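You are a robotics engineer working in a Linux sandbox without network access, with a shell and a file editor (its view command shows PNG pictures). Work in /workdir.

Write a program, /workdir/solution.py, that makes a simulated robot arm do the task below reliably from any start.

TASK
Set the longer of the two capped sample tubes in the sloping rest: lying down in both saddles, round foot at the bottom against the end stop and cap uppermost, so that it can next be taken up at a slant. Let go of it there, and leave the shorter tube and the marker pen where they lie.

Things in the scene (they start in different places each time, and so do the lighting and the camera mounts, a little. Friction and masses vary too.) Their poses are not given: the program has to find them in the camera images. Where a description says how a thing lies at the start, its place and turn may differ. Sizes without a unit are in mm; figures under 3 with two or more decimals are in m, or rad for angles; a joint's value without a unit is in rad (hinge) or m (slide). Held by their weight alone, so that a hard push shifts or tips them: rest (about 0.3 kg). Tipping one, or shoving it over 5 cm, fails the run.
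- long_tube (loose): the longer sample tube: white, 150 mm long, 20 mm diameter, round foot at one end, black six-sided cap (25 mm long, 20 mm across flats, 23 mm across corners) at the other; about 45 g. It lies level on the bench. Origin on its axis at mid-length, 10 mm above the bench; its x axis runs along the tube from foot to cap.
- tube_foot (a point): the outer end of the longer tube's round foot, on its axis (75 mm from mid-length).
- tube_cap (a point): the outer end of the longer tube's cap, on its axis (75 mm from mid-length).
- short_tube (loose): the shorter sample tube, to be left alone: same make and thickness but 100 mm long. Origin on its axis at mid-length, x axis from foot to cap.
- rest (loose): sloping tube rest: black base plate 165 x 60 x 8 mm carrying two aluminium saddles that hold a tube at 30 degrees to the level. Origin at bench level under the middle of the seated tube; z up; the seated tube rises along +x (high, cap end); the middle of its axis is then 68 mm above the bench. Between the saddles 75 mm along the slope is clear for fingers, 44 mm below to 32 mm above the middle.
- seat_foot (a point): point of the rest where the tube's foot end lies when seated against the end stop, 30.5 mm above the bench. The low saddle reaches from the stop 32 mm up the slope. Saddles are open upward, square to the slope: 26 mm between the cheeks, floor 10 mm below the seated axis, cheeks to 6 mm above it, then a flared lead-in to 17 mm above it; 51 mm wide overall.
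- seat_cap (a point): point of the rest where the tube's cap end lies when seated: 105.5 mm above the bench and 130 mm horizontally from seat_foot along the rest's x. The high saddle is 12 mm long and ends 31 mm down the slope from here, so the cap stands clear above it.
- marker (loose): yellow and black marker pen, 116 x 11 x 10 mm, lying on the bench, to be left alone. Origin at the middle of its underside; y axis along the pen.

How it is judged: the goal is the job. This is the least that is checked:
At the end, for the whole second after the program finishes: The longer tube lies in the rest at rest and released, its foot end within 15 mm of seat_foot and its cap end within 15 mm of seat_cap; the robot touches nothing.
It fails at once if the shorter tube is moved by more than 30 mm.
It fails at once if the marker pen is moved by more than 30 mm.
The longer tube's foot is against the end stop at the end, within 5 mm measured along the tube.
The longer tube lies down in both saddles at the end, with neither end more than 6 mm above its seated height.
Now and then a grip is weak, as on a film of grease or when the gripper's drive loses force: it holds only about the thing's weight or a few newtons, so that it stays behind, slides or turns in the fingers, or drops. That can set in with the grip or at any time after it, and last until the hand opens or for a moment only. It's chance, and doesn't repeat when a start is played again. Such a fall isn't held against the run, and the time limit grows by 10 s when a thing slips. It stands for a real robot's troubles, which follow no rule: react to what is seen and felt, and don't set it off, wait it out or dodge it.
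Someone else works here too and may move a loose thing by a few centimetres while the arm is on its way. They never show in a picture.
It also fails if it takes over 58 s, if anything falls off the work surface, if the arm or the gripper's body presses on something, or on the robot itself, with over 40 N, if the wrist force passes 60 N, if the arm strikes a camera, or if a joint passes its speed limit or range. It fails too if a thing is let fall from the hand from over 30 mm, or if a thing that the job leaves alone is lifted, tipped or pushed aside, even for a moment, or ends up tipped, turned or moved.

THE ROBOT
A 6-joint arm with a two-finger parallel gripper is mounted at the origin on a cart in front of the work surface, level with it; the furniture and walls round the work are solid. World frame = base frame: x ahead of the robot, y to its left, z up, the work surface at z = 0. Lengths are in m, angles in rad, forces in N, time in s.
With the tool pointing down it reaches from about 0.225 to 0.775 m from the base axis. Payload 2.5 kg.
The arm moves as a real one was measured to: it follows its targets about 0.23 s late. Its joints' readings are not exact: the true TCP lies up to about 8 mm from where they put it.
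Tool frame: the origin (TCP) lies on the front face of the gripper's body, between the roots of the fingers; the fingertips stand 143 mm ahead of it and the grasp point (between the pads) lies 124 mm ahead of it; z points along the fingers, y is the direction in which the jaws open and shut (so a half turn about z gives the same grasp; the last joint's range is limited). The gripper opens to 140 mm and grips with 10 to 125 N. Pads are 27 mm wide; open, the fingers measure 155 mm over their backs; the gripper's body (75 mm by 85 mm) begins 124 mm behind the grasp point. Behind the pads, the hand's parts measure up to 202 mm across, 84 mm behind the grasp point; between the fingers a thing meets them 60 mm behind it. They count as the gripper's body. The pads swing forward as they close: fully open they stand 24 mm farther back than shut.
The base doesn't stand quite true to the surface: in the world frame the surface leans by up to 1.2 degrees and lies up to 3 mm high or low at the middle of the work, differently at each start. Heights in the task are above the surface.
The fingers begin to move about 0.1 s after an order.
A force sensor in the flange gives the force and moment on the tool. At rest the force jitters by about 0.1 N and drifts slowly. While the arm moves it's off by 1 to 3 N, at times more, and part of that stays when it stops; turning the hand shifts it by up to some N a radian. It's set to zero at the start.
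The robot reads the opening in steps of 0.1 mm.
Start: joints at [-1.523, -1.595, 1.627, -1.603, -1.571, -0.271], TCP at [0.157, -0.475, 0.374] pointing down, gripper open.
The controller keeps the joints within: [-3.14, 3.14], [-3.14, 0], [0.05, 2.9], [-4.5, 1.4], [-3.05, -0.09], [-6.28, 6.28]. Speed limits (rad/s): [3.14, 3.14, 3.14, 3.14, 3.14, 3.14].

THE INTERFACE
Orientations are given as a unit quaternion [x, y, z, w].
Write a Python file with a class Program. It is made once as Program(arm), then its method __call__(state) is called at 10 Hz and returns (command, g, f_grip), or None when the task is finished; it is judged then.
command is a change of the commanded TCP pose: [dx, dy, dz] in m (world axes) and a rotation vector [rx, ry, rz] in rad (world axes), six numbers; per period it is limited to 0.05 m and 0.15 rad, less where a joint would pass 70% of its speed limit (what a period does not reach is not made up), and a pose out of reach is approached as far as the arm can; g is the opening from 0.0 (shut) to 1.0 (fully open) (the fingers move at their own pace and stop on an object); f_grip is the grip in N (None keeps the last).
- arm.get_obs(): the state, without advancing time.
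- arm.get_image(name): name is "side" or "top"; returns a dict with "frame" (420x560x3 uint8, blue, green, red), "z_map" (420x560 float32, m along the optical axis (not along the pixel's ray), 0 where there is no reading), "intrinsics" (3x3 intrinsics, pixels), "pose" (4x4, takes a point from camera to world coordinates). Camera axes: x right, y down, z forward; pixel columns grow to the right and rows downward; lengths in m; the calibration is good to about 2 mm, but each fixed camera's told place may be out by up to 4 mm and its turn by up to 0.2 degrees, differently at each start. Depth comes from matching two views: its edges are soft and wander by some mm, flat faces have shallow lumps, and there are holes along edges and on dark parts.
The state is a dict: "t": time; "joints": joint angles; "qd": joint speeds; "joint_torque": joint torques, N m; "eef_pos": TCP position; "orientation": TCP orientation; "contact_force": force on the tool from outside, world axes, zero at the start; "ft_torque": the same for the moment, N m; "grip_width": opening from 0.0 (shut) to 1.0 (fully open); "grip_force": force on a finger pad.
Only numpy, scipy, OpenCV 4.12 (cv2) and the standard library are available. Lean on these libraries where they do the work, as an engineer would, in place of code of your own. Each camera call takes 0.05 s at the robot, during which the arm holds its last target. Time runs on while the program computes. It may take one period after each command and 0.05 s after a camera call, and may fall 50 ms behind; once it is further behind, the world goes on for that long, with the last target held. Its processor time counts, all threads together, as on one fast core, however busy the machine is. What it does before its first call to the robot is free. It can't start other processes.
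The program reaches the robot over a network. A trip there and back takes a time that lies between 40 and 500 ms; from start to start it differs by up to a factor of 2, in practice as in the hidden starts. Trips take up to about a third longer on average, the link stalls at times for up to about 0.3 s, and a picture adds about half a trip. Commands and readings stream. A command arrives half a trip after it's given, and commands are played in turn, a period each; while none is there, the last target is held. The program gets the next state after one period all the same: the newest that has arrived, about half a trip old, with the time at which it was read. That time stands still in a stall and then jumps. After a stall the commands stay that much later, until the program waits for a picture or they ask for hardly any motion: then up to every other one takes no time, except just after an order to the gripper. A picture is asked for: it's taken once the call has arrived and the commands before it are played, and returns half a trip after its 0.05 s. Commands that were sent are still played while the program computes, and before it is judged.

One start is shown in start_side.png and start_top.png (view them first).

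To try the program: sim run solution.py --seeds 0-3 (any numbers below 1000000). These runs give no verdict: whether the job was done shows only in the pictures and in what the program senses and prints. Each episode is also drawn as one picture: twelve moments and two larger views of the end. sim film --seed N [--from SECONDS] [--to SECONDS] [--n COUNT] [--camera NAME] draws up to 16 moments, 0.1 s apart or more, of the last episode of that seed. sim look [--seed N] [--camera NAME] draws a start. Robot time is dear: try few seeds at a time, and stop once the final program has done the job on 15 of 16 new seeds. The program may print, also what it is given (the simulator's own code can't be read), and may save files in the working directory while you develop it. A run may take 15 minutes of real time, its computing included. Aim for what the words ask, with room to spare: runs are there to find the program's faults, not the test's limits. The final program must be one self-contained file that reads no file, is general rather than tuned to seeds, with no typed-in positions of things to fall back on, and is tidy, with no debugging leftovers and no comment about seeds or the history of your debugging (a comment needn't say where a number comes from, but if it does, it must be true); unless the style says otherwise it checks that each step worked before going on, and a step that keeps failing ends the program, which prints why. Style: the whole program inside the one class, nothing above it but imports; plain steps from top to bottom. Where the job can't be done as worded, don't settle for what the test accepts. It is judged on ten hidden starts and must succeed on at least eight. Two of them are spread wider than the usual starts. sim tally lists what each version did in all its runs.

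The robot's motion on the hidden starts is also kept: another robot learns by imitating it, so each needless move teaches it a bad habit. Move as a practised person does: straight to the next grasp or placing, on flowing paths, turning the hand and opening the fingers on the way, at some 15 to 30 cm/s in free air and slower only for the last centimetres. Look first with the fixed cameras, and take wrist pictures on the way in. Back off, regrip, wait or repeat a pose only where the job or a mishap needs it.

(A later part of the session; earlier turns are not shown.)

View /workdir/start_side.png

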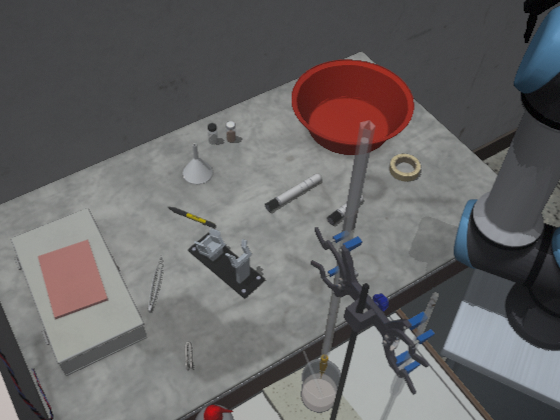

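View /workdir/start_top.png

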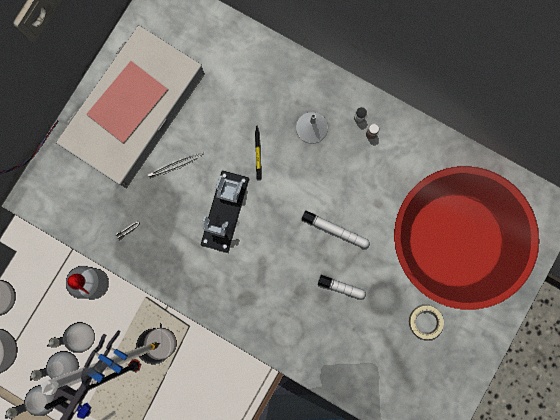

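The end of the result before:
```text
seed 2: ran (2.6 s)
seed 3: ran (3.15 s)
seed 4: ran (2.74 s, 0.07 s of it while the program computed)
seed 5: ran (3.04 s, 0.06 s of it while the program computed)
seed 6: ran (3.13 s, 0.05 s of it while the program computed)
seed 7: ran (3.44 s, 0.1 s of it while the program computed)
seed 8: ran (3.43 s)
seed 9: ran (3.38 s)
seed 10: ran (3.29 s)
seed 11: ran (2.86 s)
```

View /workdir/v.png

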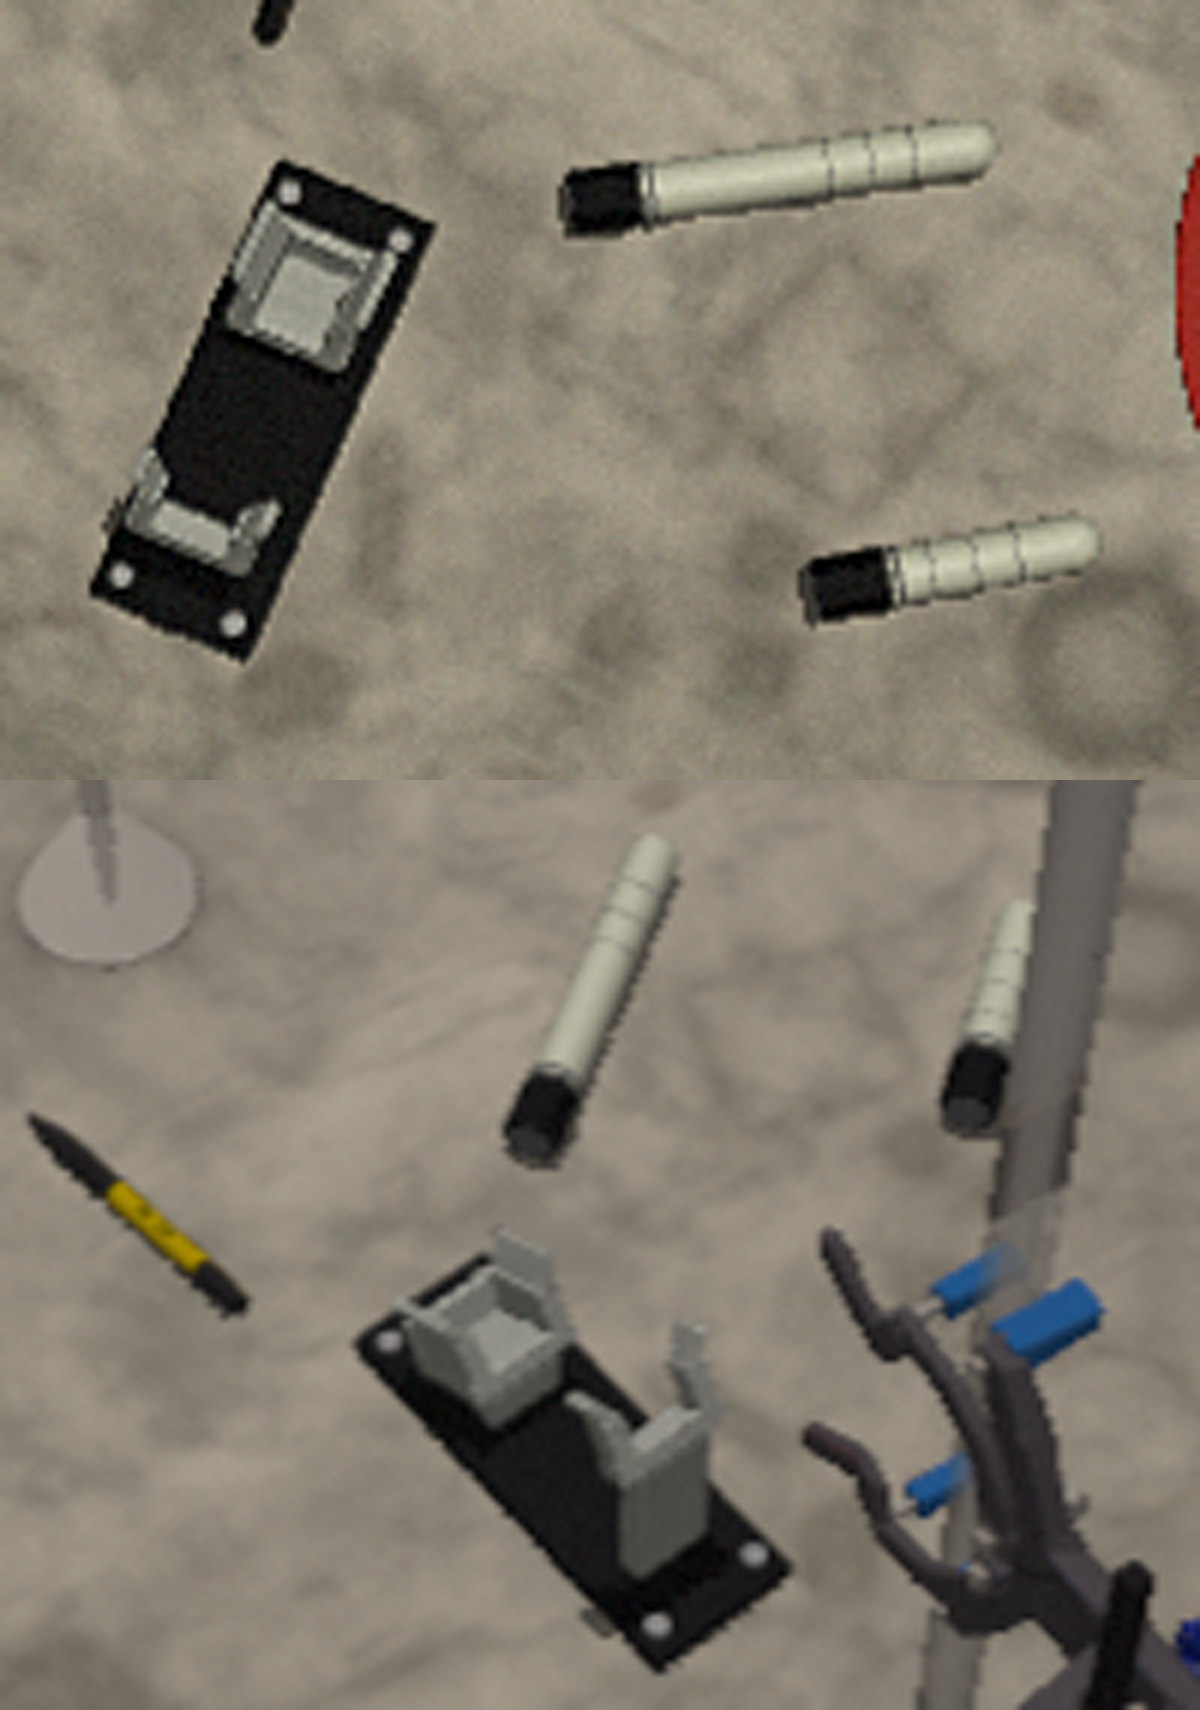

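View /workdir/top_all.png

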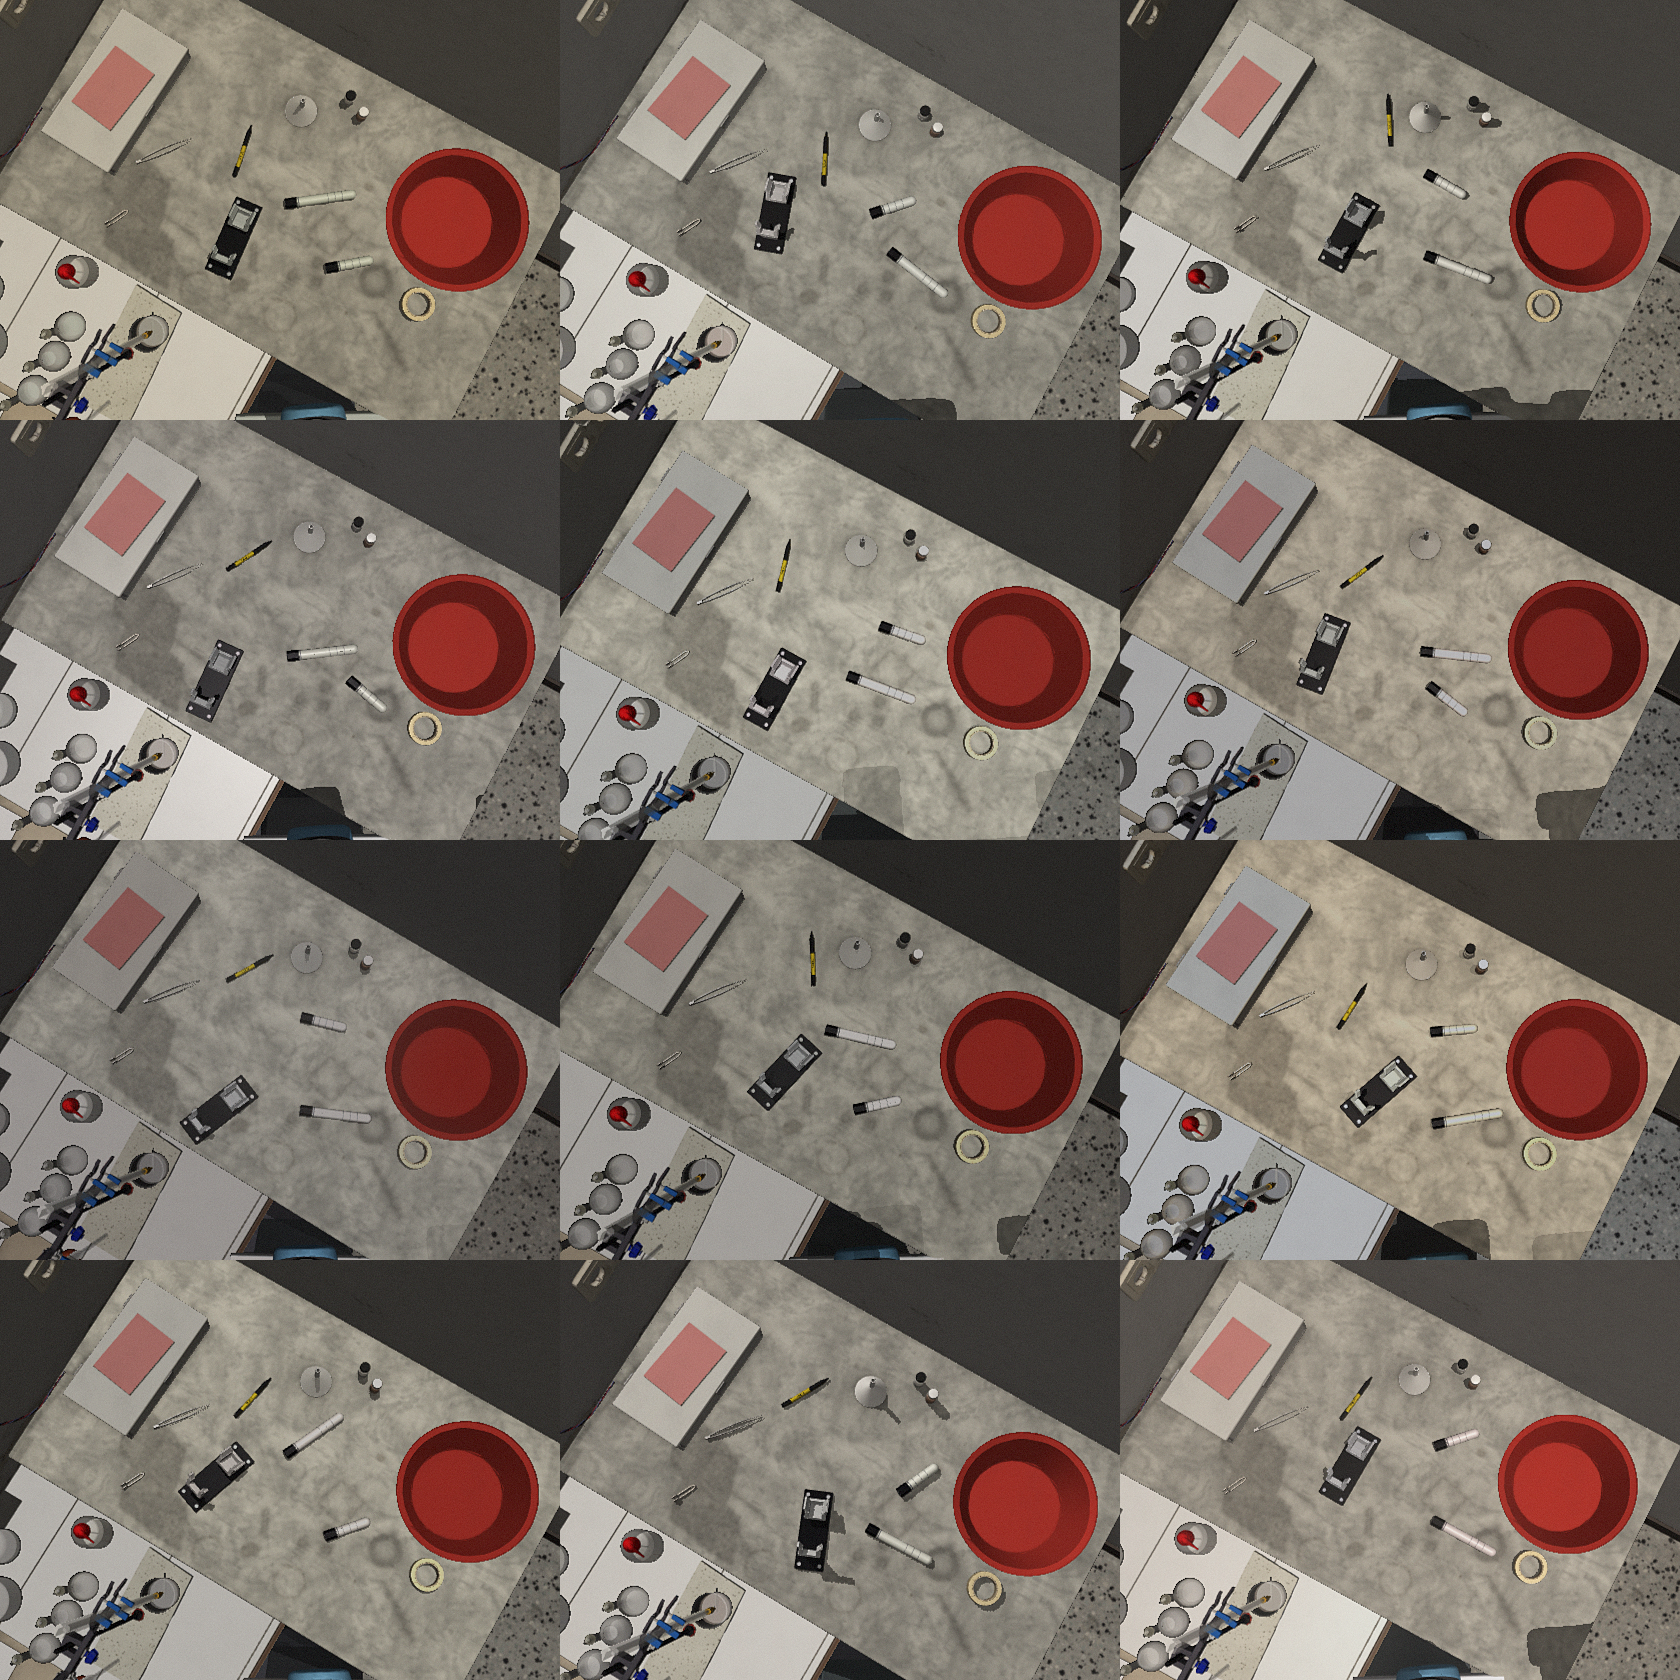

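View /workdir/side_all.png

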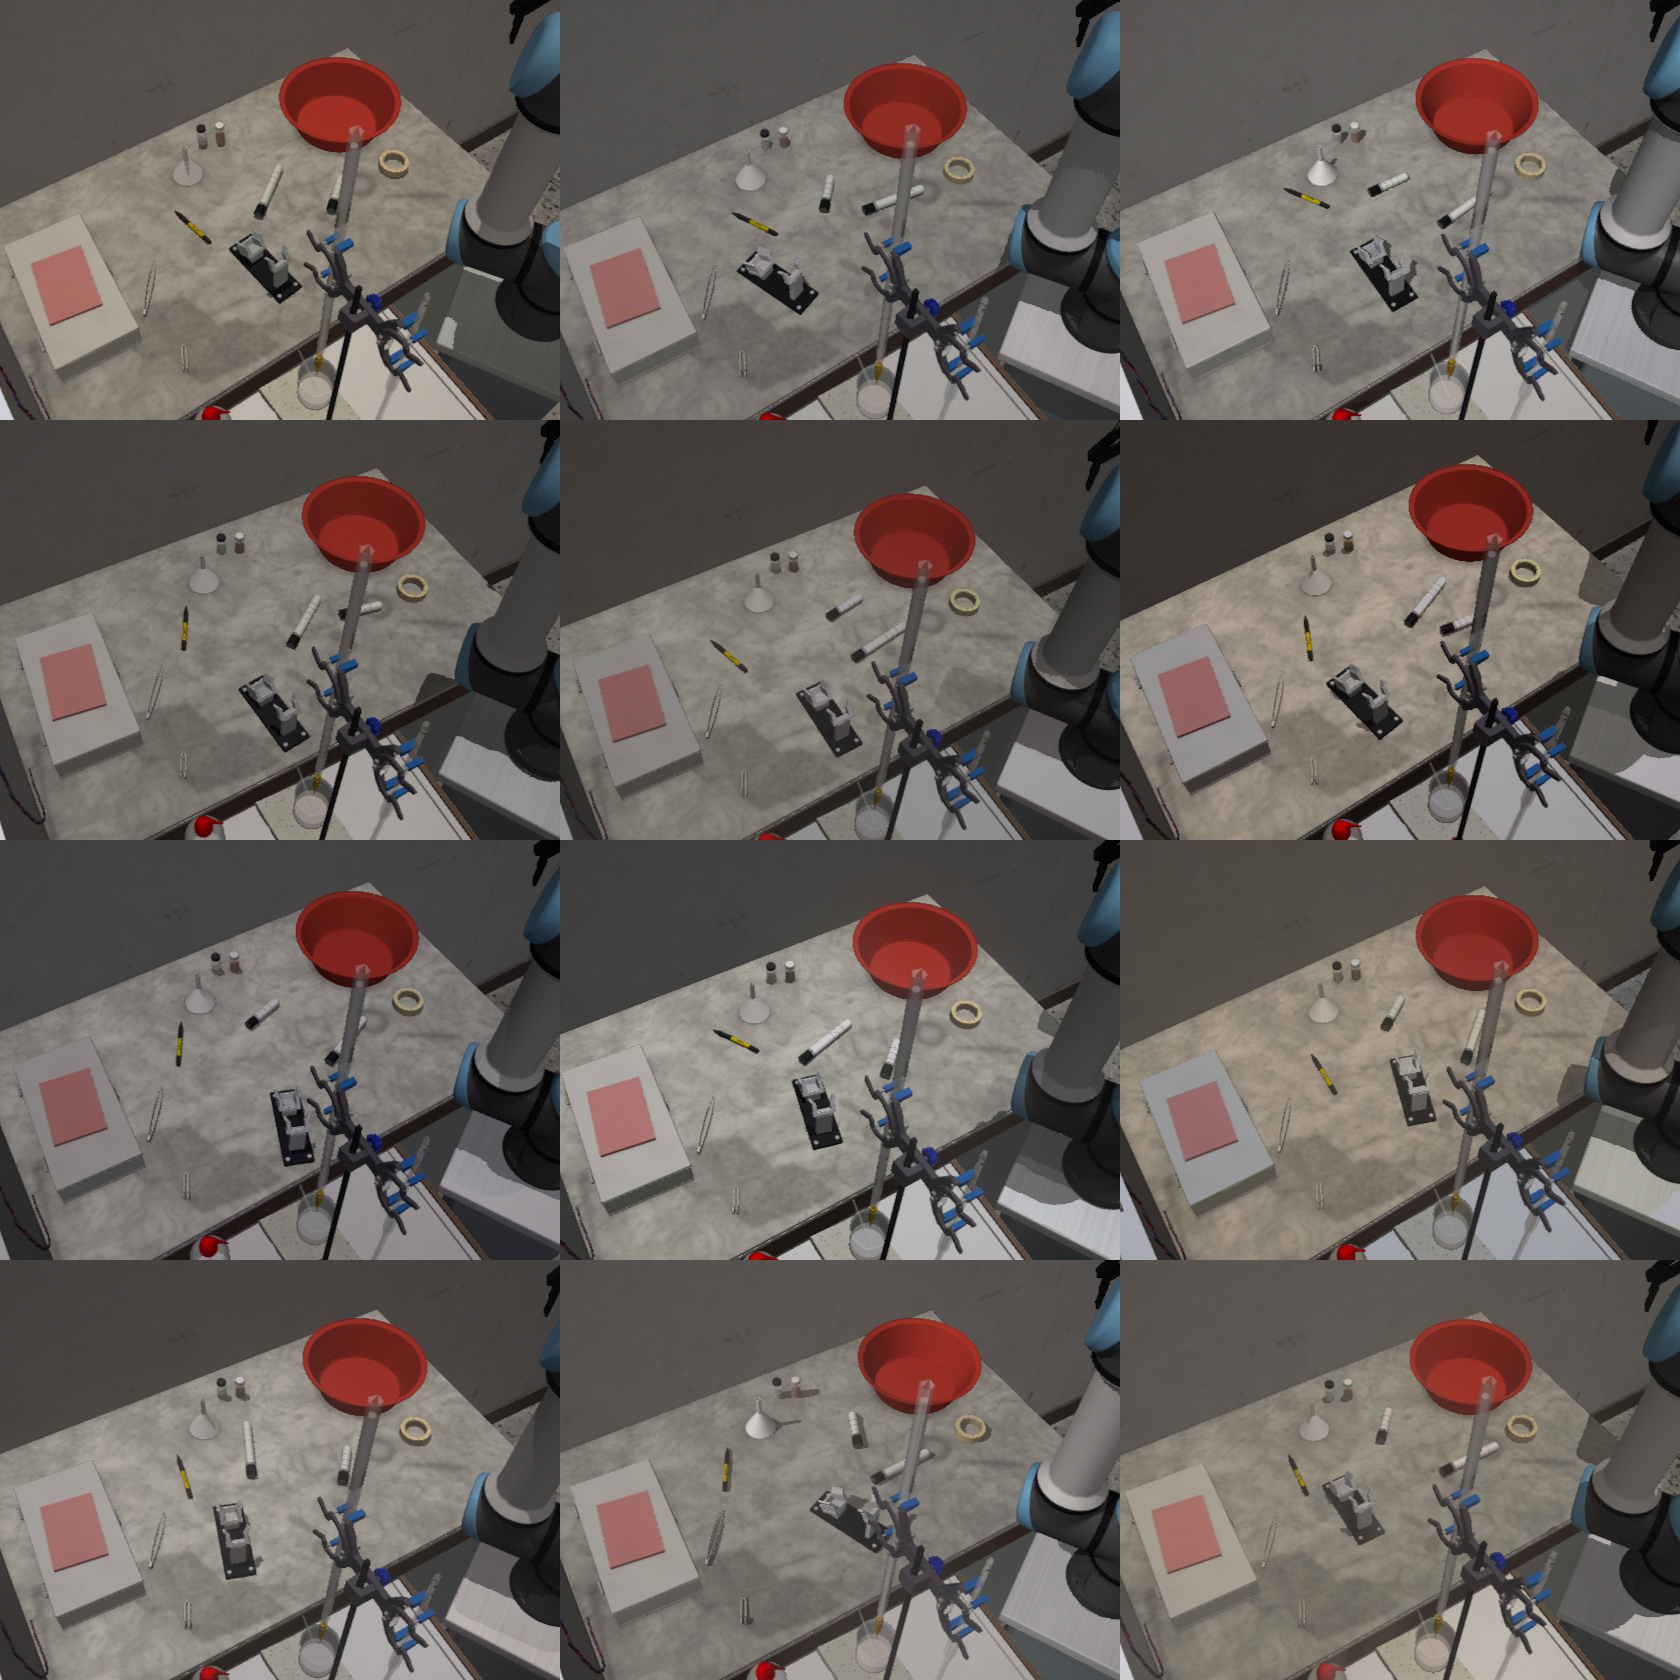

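```bash
cd /workdir; cat > pl.py <<'E'
import pickle,numpy as np,cv2,glob
np.set_printoptions(precision=2,suppress=True)
for f in sorted(glob.glob('data/g*.pkl')):
    d=pickle.load(open(f,'rb')); out=[]
    for n in ('top','side'):
      for im in d[n]:
        z=im['z_map'];K=im['intrinsics'];T=im['pose']
        v,u=np.mgrid[:420,:560]
        P=np.stack([(u-K[0,2])/K[0,0]*z,(v-K[1,2])/K[1,1]*z,z],-1)@T[:3,:3].T+T[:3,3]
        m=(z>0)&(np.hypot(P[...,0]-.52,P[...,1]-.08)<.25)&(abs(P[...,2])<.04)
        p=P[m];A=np.c_[p[:,0]-.5,p[:,1]-.08,np.ones(len(p))];k=np.ones(len(p),bool)
        for i in range(6):
            c=np.linalg.lstsq(A[k],p[k,2],rcond=None)[0];r=p[:,2]-A@c;k=abs(r)<2.2*r[k].std()
        out.append(np.r_[np.degrees(c[:2]),c[2]*1e3,r[k].std()*1e3])
    print(*out)
E
python3 pl.py
```

```text
[-0.97 -0.01 -3.15  3.18] [-1.03  0.09 -3.27  3.25] [-0.87  0.01  2.29  3.01] [-0.87  0.23  1.94  3.11]
[0.01 0.76 5.69 3.23] [-0.06  0.72  5.7   3.13] [-0.17  0.96 -1.3   2.94] [-0.19  0.82 -1.59  2.91]
[ 0.19  0.81 -5.41  3.32] [ 0.23  0.76 -5.41  3.32] [ 0.58  0.84 -3.51  2.89] [ 0.31  0.9  -3.27  2.87]
[ 1.13  0.1  -3.7   3.37] [ 1.17  0.32 -3.86  3.41] [ 1.22 -0.02 -1.4   3.17] [ 1.28  0.05 -1.22  2.99]
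[-0.95 -0.08  4.32  3.23] [-0.83  0.01  4.1   3.2 ] [-0.7  -0.12 -1.85  3.12] [-0.47 -0.19 -1.98  3.36]
[0.14 0.87 0.86 3.22] [0.08 0.98 0.77 3.49] [0.09 0.9  6.63 2.91] [-0.11  0.94  6.81  2.89]
[-0.62  0.13  7.76  3.27] [-0.72 -0.11  7.45  3.39] [-0.72  0.06  5.78  2.9 ] [-0.59  0.09  5.66  2.95]
[0.73 1.03 1.08 3.28] [0.65 1.09 1.2  3.19] [0.39 0.91 1.17 2.95] [0.4  0.91 1.28 2.88]
[-0.37 -0.17 -2.35  3.37] [-0.25 -0.33 -2.71  3.27] [-0.31 -0.28  4.56  2.83] [-0.45 -0.34  4.52  2.85]
[-0.63 -0.44  5.    3.31] [-0.64 -0.42  5.07  3.24] [-0.88  0.12 -3.79  2.82] [-0.91  0.02 -3.78  2.85]
[ 0.43 -0.5  -8.25  3.24] [ 0.39 -0.48 -8.08  3.19] [ 0.67 -0.39  0.58  2.83] [ 0.75 -0.35  0.37  2.89]
[-0.89  0.51  1.14  3.32] [-0.85  0.63  1.15  3.27] [-0.96  0.44  1.63  2.92] [-1.06  0.41  1.8   2.76]
```

```bash
cd /workdir; cat > geo.py <<'E'
import pickle,numpy as np,cv2,glob
from scipy.optimize import least_squares
from scipy.ndimage import map_coordinates
np.set_printoptions(precision=2,suppress=True)
def proj(im,P):
    T=im['pose'];K=im['intrinsics'];c=(P-T[:3,3])@T[:3,:3]
    return c[...,:2]/c[...,2:]*K[0,0]+K[:2,2]
def back(im,uv,z):
    T=im['pose'];K=im['intrinsics'];d=np.c_[(uv-K[:2,2])/K[0,0],np.ones(len(uv))]@T[:3,:3].T
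    return T[:3,3]+d*((z-T[2,3])/d[:,2])[:,None]
def W(p,L):
    c,s=np.cos(p[2]),np.sin(p[2]);return L@np.array([[c,s,0],[-s,c,0],[0,0,1]])+[p[0],p[1],0]
def fit(im,p):
    g=cv2.GaussianBlur(im['frame'].astype(np.float32).mean(2),(0,0),.7)
    a=np.linspace(-.078,.078,40);b=np.linspace(-.026,.026,16)
    L=np.vstack([np.c_[a,a*0+s*.03] for s in(1,-1)]+[np.c_[b*0+s*.0825,b] for s in(1,-1)])
    N=np.repeat([[0,1],[0,-1],[1,0],[-1,0]],[40,40,16,16],0)
    N=np.c_[N,0*N[:,0]];L=np.c_[L,0*L[:,0]]
    for r in (10,5,3,2,2):
        face=((W(p,L+N)-W(p,L))*(im['pose'][:3,3]-W(p,L))).sum(1)>0
        L[:,2]=np.where(face,0,.008)
        uv=proj(im,W(p,L));t=proj(im,W(p,L+.001*np.cross(N,[0,0,1])))-uv;n=np.c_[t[:,1],-t[:,0]];n/=np.linalg.norm(n,axis=1)[:,None]
        n*=np.sign((n*(proj(im,W(p,L+.001*N))-uv)).sum(1))[:,None]
        s=np.arange(-r,r+.01,.1);q=uv[:,None]+n[:,None]*s[:,None]
        f=lambda q:map_coordinates(g,[q[...,1],q[...,0]],order=3)
        G=f(q+.5*n[:,None])-f(q-.5*n[:,None]);e=uv+n*s[G.argmax(1)][:,None]
        p=least_squares(lambda p:((proj(im,W(p,L))-e)*n).sum(1),p,loss='cauchy',f_scale=.4).x
    return p
def box(x0,x1,y0,y1,z0,z1): return np.array([[x,y,z] for x in(x0,x1) for y in(y0,y1) for z in(z0,z1)])*1e-3
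def slope(B,x0):
    c,s=np.cos(np.pi/6),.5
    return np.c_[B[:,0]*c-B[:,2]*s+x0,B[:,1],B[:,0]*s+B[:,2]*c+.068]
import sys
x0=float(sys.argv[1])*1e-3
tiles=[]
for f in sorted(glob.glob('data/g*.pkl'))[:12]:
    d=pickle.load(open(f,'rb'));im=d['top'][0]
    V=cv2.GaussianBlur(im['frame'].max(2),(0,0),.8);m=(V<.5*np.median(V[150:300,150:380])).astype(np.uint8);m[:150]=0;m[310:]=0;m[:,:160]=0;m[:,300:]=0
    m=cv2.morphologyEx(m,cv2.MORPH_CLOSE,np.ones((5,5)))
    c=max(cv2.findContours(m,0,1)[0],key=cv2.contourArea);B=back(im,cv2.boxPoints(cv2.minAreaRect(c)),.008)
    e=max([B[1]-B[0],B[2]-B[1]],key=np.linalg.norm);e*=-np.sign(e[0])
    p=fit(im,np.r_[B.mean(0)[:2],np.arctan2(e[1],e[0])]);p2=fit(d['top'][1],p);q=fit(d['side'][0],p)
    print(p[:2]*1e3,np.degrees(p[2]).round(1),(p2-p)*[1e3,1e3,57],(q-p)*[1e3,1e3,57])
    row=[]
    for im,pp in((d['top'][0],p),(d['side'][0],q)):
        c=proj(im,W(pp,np.array([0,0,.03]))).astype(int)-50;S=8
        t=cv2.resize(im['frame'][c[1]:c[1]+100,c[0]:c[0]+100],None,fx=S,fy=S,interpolation=cv2.INTER_CUBIC)
        t=cv2.convertScaleAbs(t,alpha=1.4)
        for B,col in[(box(-82.5,82.5,-30,30,0,8),(0,255,0)),(slope(box(-75,-43,-13,13,-10,6),x0),(0,0,255)),(slope(box(32,44,-13,13,-10,6),x0),(0,0,255)),(slope(box(32,44,-25.5,25.5,17,17),x0),(255,0,0)),(slope(box(-75,-43,-25.5,25.5,17,17),x0),(255,0,0))]:
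            u=((proj(im,W(pp,B))-c+.5)*S-.5).astype(int)
            for i in range(8):
                for k in(1,2,4):
                    if not i&k: cv2.line(t,tuple(u[i]),tuple(u[i|k]),col,1)
        row.append(t)
    tiles.append(np.hstack(row))
cv2.imwrite('v.png',np.vstack([tiles[1],tiles[7]]))
E
python3 geo.py 0
```

View /workdir/v.png

```text
[510.5 162.2] 155.7 [-0.01  0.   -0.02] [ 2.64 -7.7   0.12]
[593.43 220.52] 170.2 [ 0.01  0.   -0.02] [-5.95  2.5   0.35]
[538.26 182.5 ] 150.0 [0.03 0.04 0.01] [ 1.95  4.87 -0.01]
[474.13 212.1 ] 154.9 [-0.    0.02  0.02] [ 0.25  3.02 -0.57]
[487.96 200.89] 149.5 [-0.    0.    0.03] [ 4.46 -2.47  0.5 ]
[543.27 232.34] 157.9 [-0.01 -0.01  0.  ] [ 1.42 -0.97  0.15]
[449.39 189.11] 129.0 [ 0.01  0.03 -0.04] [ 2.18  1.02 -0.35]
[531.57 163.06] 136.4 [-0.02 -0.02 -0.03] [-0.74 -0.26 -0.37]
[507.17 109.77] 129.5 [ 0.03 -0.01  0.02] [ 1.19 -7.64 -0.09]
[575.3  223.24] 131.7 [-0.02 -0.01 -0.  ] [-6.91  6.85  0.16]
[477.93 127.2 ] 173.4 [ 0.01  0.01 -0.01] [11.08  2.83 -0.21]
[595.32 156.95] 148.5 [ 0.01  0.02 -0.01] [0.04 3.38 0.9 ]
```

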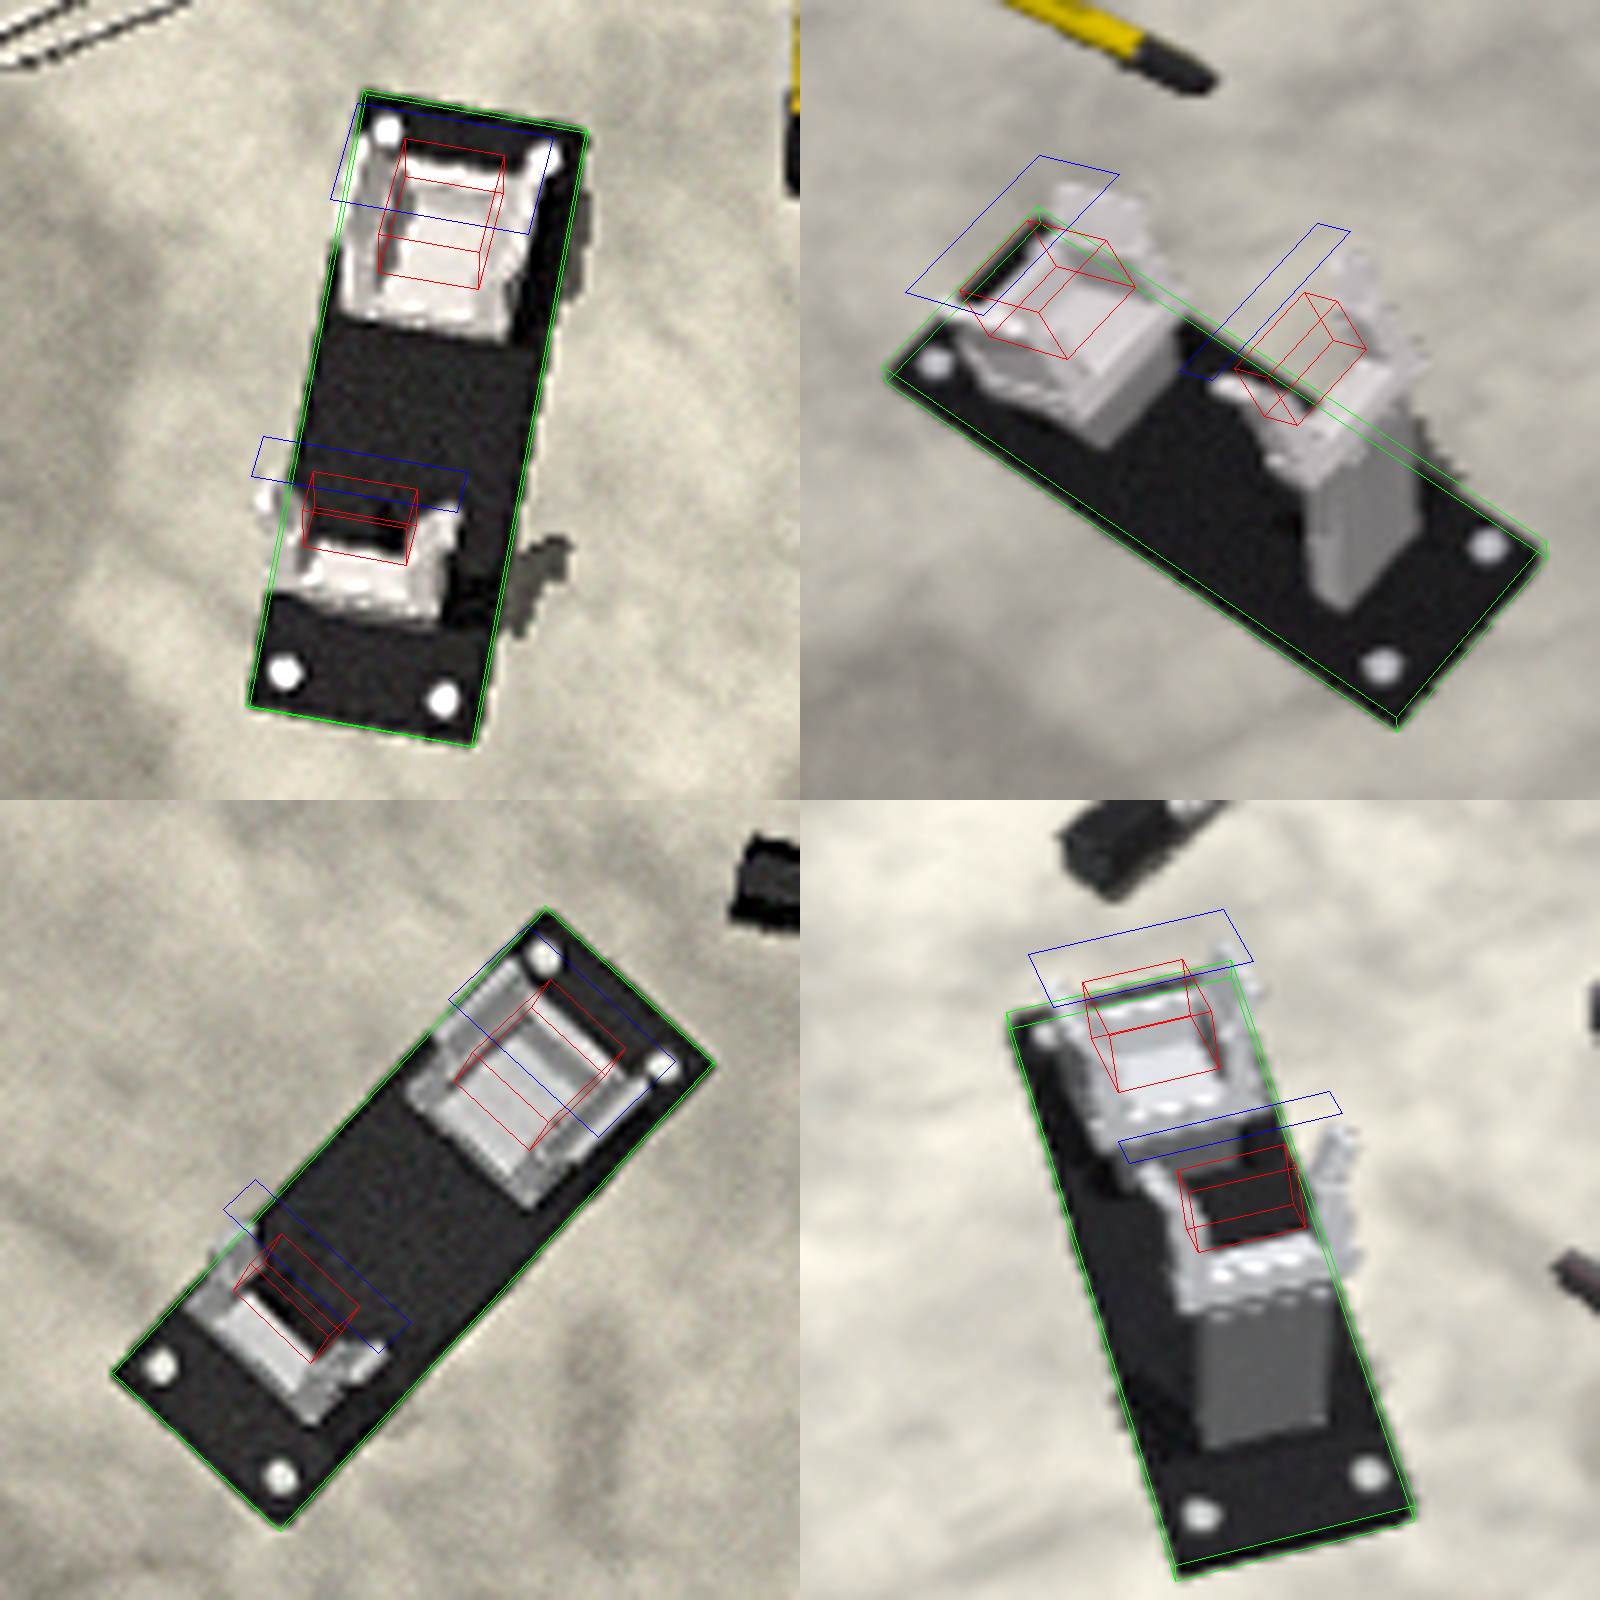

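```bash
cd /workdir; python3 geo.py 11.5 >/dev/null
```

View /workdir/v.png

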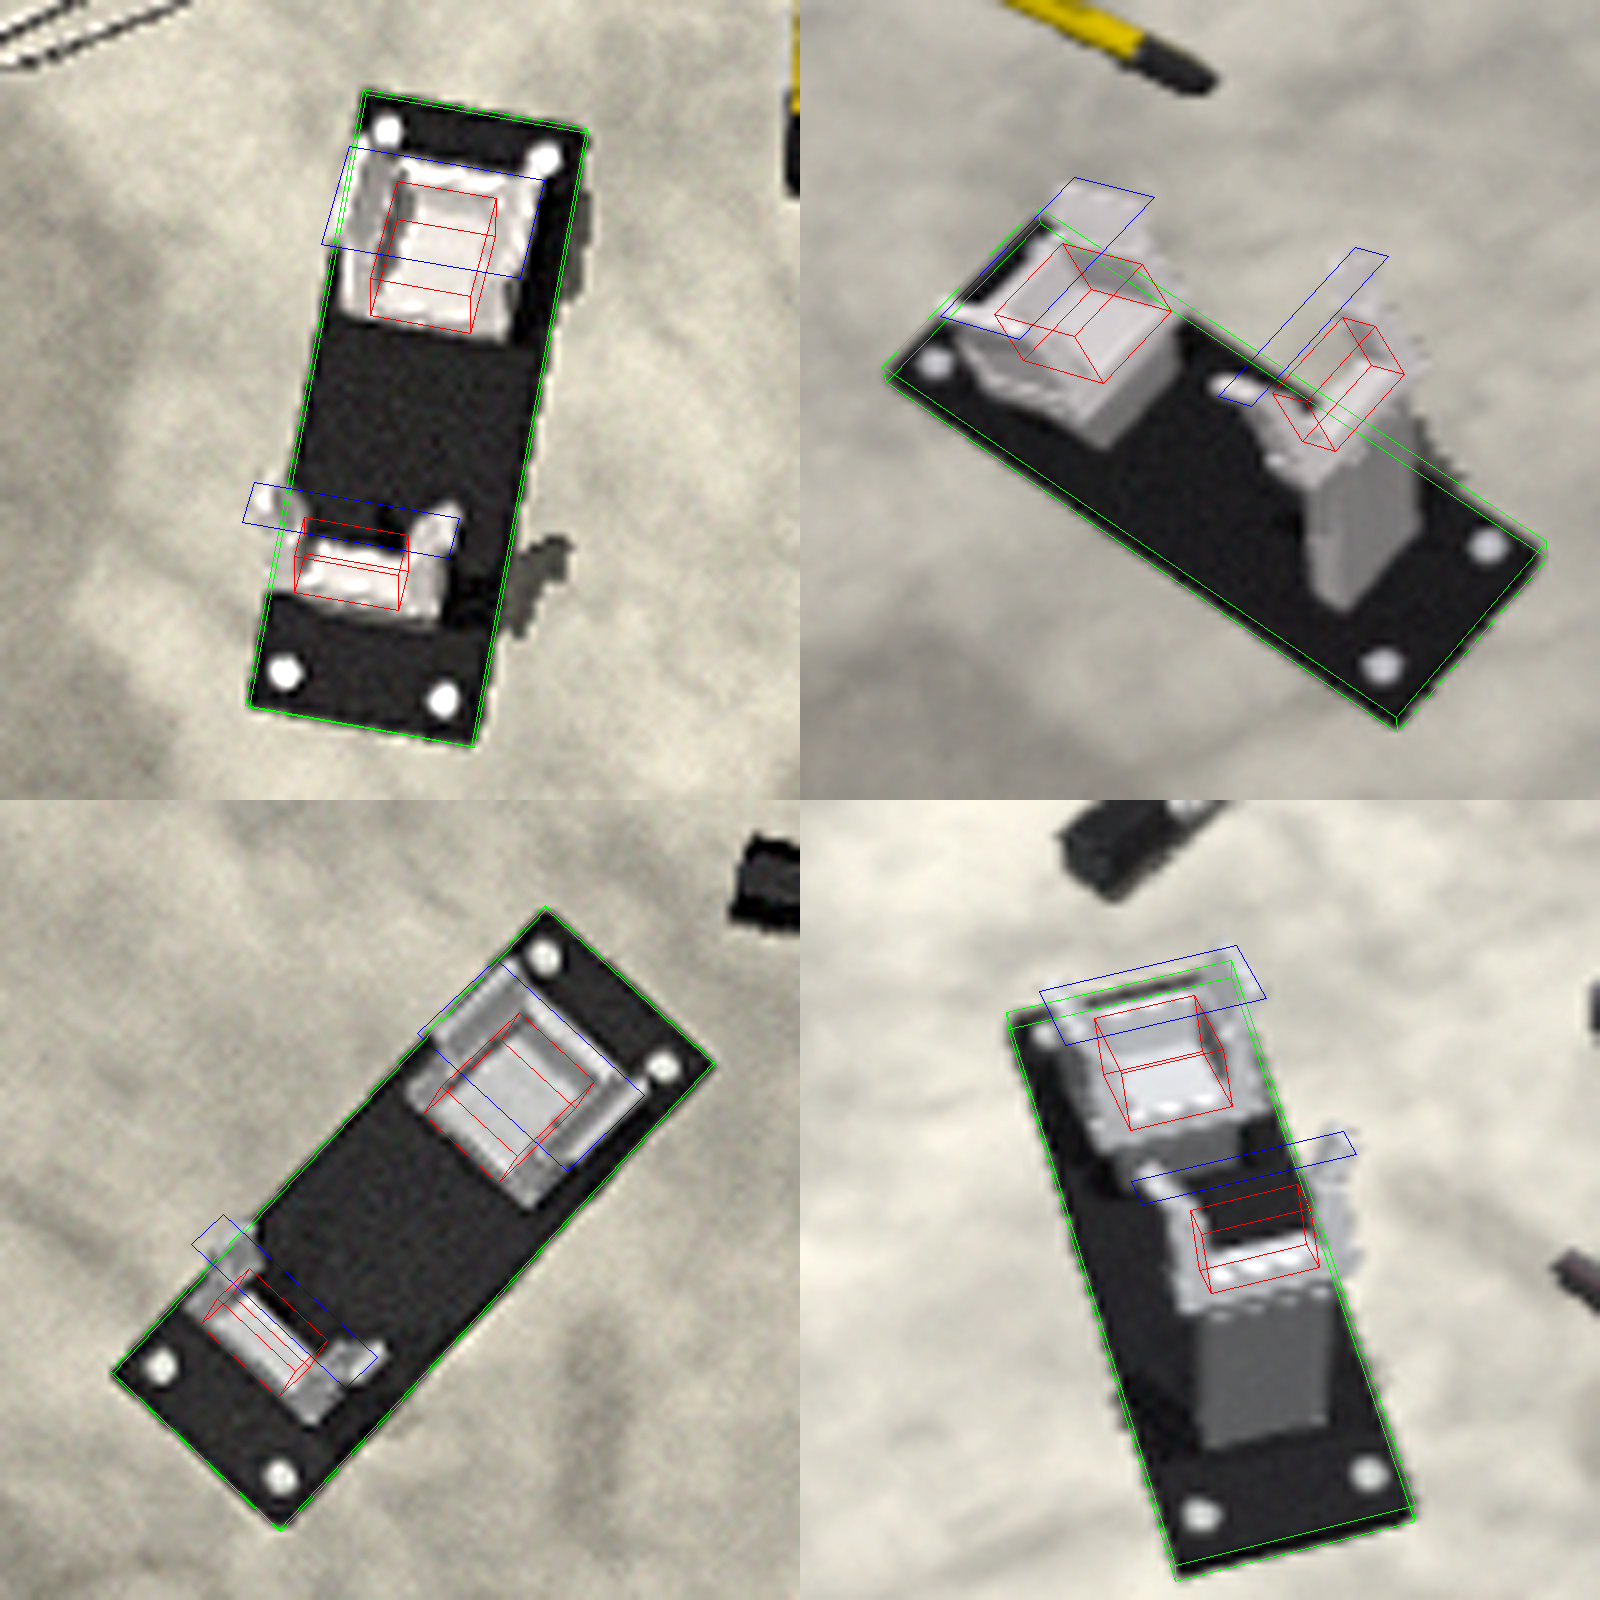

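```bash
cd /workdir; cat > probe.py <<'E'
import numpy as np, cv2, glob, pickle
from scipy.spatial.transform import Rotation as Rot, Slerp
class Program:
    def __init__(s, arm): s.arm=arm; s.gen=None; s.log=[]; s.ims=[]; s.g=1.; s.ph=''
    def __call__(s, st):
        s.st=st
        if s.gen is None:
            s.p=st['eef_pos'].copy(); s.R=Rot.from_quat(st['orientation']); s.gen=s.run()
        c=next(s.gen,None)
        s.log.append(dict(st,cmd=s.p.copy(),ph=s.ph,g=s.g))
        if c is None:
            k=len(glob.glob('/workdir/data/p*.pkl'))
            pickle.dump((s.log,s.ims),open('/workdir/data/p%03d.pkl'%k,'wb'))
        return c
    def look(s):
        r={n:s.arm.get_image(n) for n in('top','side')}; r['st']=s.arm.get_obs(); r['ph']=s.ph; s.ims.append(r); return r
    def step(s,q,R):
        p=q-R.apply([0,0,.133]); c=np.r_[p-s.p,(R*s.R.inv()).as_rotvec()]; s.p,s.R=p,R
        return c,s.g,40
    def q(s): return s.p+s.R.apply([0,0,.133])
    def hold(s,n):
        for _ in range(n): yield s.step(s.q(),s.R)
    def go(s,pts,R,T):
        P=np.array([s.q()]+pts);sl=Slerp([0,1],Rot.concatenate([s.R,R]))
        for u in np.linspace(0,1,int(T*10)+1)[1:]:
            u=u*u*(3-2*u);Q=P
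            while len(Q)>1: Q=Q[:-1]*(1-u)+Q[1:]*u
            yield s.step(Q[0],sl(u))
    def back(s,im,uv,z):
        T=im['pose'];K=im['intrinsics'];d=np.c_[(uv-K[:2,2])/K[0,0],np.ones(len(uv))]@T[:3,:3].T
        return T[:3,3]+d*((z-T[2,3])/d[:,2])[:,None]
    def proj(s,im,P):
        T=im['pose'];K=im['intrinsics'];c=(P-T[:3,3])@T[:3,:3]
        return c[...,:2]/c[...,2:]*K[0,0]+K[:2,2]
    def see(s,im):
        V=cv2.GaussianBlur(im['frame'].max(2),(0,0),.8);m=(V<.5*np.median(V[150:300,150:380])).astype(np.uint8);m[:150]=0;m[310:]=0;m[:,:160]=0;m[:,380:]=0
        m=cv2.morphologyEx(m,cv2.MORPH_CLOSE,np.ones((5,5)))
        cs=sorted(cv2.findContours(m,0,1)[0],key=cv2.contourArea)[::-1];B=s.back(im,cv2.boxPoints(cv2.minAreaRect(cs[0])),.008)
        e=max([B[1]-B[0],B[2]-B[1]],key=np.linalg.norm);e*=-np.sign(e[0]);e/=np.linalg.norm(e)
        rest=B.mean(0)+.012*e; best=(-1e9,)
        for c in cs[1:]:
            if not 60<cv2.contourArea(c)<200: continue
            M=cv2.moments(c);c=s.back(im,np.array([[M['m10'],M['m01']]])/M['m00'],.01)[0]
            for a in np.radians(np.arange(30,150)):
                d=np.array([np.cos(a),np.sin(a),0]);n=np.array([-d[1],d[0],0]);P=c-np.linspace(.02,.13,30)[:,None]*d
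                f=lambda P:V[tuple(np.rint(s.proj(im,P)).astype(int).T[::-1])].astype(float)
                sc=(f(P+.004*n)+f(P-.004*n)-f(P+.011*n)-f(P-.011*n)).mean()
                if sc>best[0]: best=(sc,c-.0625*d,d)
        return rest*[1,1,0],e,best[1],best[2]
    def run(s):
        rest,e,c,d=s.see(s.look()['top']); print(rest,e,c,d)
        Z=np.array([0,0,1.])
        fr=lambda a,n:Rot.from_matrix(np.c_[-a,np.cross(-n,-a),-n])
        R=fr(d,Z); s.g=.4; s.ph='go'
        yield from s.go([c+[-.03,-.03,.2],c+Z*.12,c+Z*.045],R,3)
        yield from s.hold(3); s.ph='pre'; s.look()
        yield from s.go([c+Z*.01],R,.8); yield from s.hold(5); F=s.st['contact_force']; s.ph='touch'
        for i in range(50):
            if (s.st['contact_force']-F)[2]>4: break
            yield s.step(s.q()-Z*.0007,R)
        zc=(s.st['eef_pos']+R.apply([0,0,.133]))[2]; print('touch',zc)
        yield from s.hold(6); s.ph='up'
        yield s.step(np.r_[c[:2],zc+.005],R); yield from s.hold(4)
        s.g=0; s.ph='close'; yield from s.hold(12); s.look()
        a=e*.866+Z*.5;n=Z*.866-e*.5;R=fr(a,n);m=rest+Z*.068; s.ph='carry'
        yield from s.go([s.q()+Z*.12,m+Z*.1,m+Z*.045],R,2.5)
        yield from s.hold(4); s.ph='hover'; s.look()
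        yield from s.go([m+Z*.02+a*.004],R,.8);yield from s.hold(5); F=s.st['contact_force']; s.ph='seat'
        for i in range(50):
            if (s.st['contact_force']-F)[2]>4: break
            yield s.step(s.q()-Z*.0007,R)
        print('seat',s.q()-m)
        yield from s.hold(6); s.look(); s.g=.35; s.ph='open'; yield from s.hold(8)
        s.ph='away'; yield from s.go([s.q()+n*.1],R,1); yield from s.hold(3); s.look()
E
sim run probe.py --seeds 0-2
cat > tr.py <<'E'
import pickle,sys,numpy as np
np.set_printoptions(precision=1,suppress=True,linewidth=200)
log,ims=pickle.load(open(sys.argv[1],'rb'))
for l in log:
    if len(sys.argv)<3 or l['ph'] in sys.argv[2:]: print('%.2f %-6s'%(l['t'],l['ph']),l['cmd']*1e3,l['eef_pos']*1e3,l['contact_force'],np.round(l['ft_torque']*100,1),'%.1f %.1f'%(l['grip_width']*140,l['grip_force']))
E
python3 tr.py data/p000.pkl
```

```text
seed 0: stopped at 8.77 s: the force at the wrist passed 60 N (8.77 s, 0.06 s of it while the program computed)
  peaks (forces smoothed over 0.04 s; joint_speed as a share of its limit): {'wrist_N': 60.29, 'joint_speed': 0.4}
  printed:
    [0.58071265 0.2159433  0.        ] [-0.98559669  0.16911287 -0.        ] [ 0.46861566 -0.07709069  0.01      ] [0.61566148 0.78801075 0.        ]
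    touch 0.011233949035326513
seed 1: stopped at 8.14 s: the force at the wrist passed 60 N (8.14 s)
  peaks (forces smoothed over 0.04 s; joint_speed as a share of its limit): {'wrist_N': 60.15, 'joint_speed': 0.35}
  printed:
    [0.49993249 0.16801515 0.        ] [-0.9126105   0.40883013 -0.        ] [ 0.58889137 -0.01931064  0.01      ] [-0.1391731   0.99026807  0.        ]
    touch 0.010896242649650778
seed 2: stopped at 8.38 s: the force at the wrist passed 60 N (8.38 s)
  peaks (forces smoothed over 0.04 s; joint_speed as a share of its limit): {'wrist_N': 60.17, 'joint_speed': 0.38}; upsets: ['long_tube was moved 19 mm at 2.4 s']
  printed:
    [0.51771649 0.17061706 0.        ] [-0.86365267  0.50408736 -0.        ] [ 0.45570075 -0.04623014  0.01      ] [0.40673664 0.91354546 0.        ]
    touch 0.007395310592910098
seed 0 drawn, picture: /workdir/pics/film_15_0.png
seed 1 drawn, picture: /workdir/pics/film_15_1.png
seed 2 drawn, picture: /workdir/pics/film_15_2.png
3 run
Traceback (most recent call last):
  File "/workdir/tr.py", line 3, in <module>
    log,ims=pickle.load(open(sys.argv[1],'rb'))
                        ~~~~^^^^^^^^^^^^^^^^^^
FileNotFoundError: [Errno 2] No such file or directory: 'data/p000.pkl'
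```

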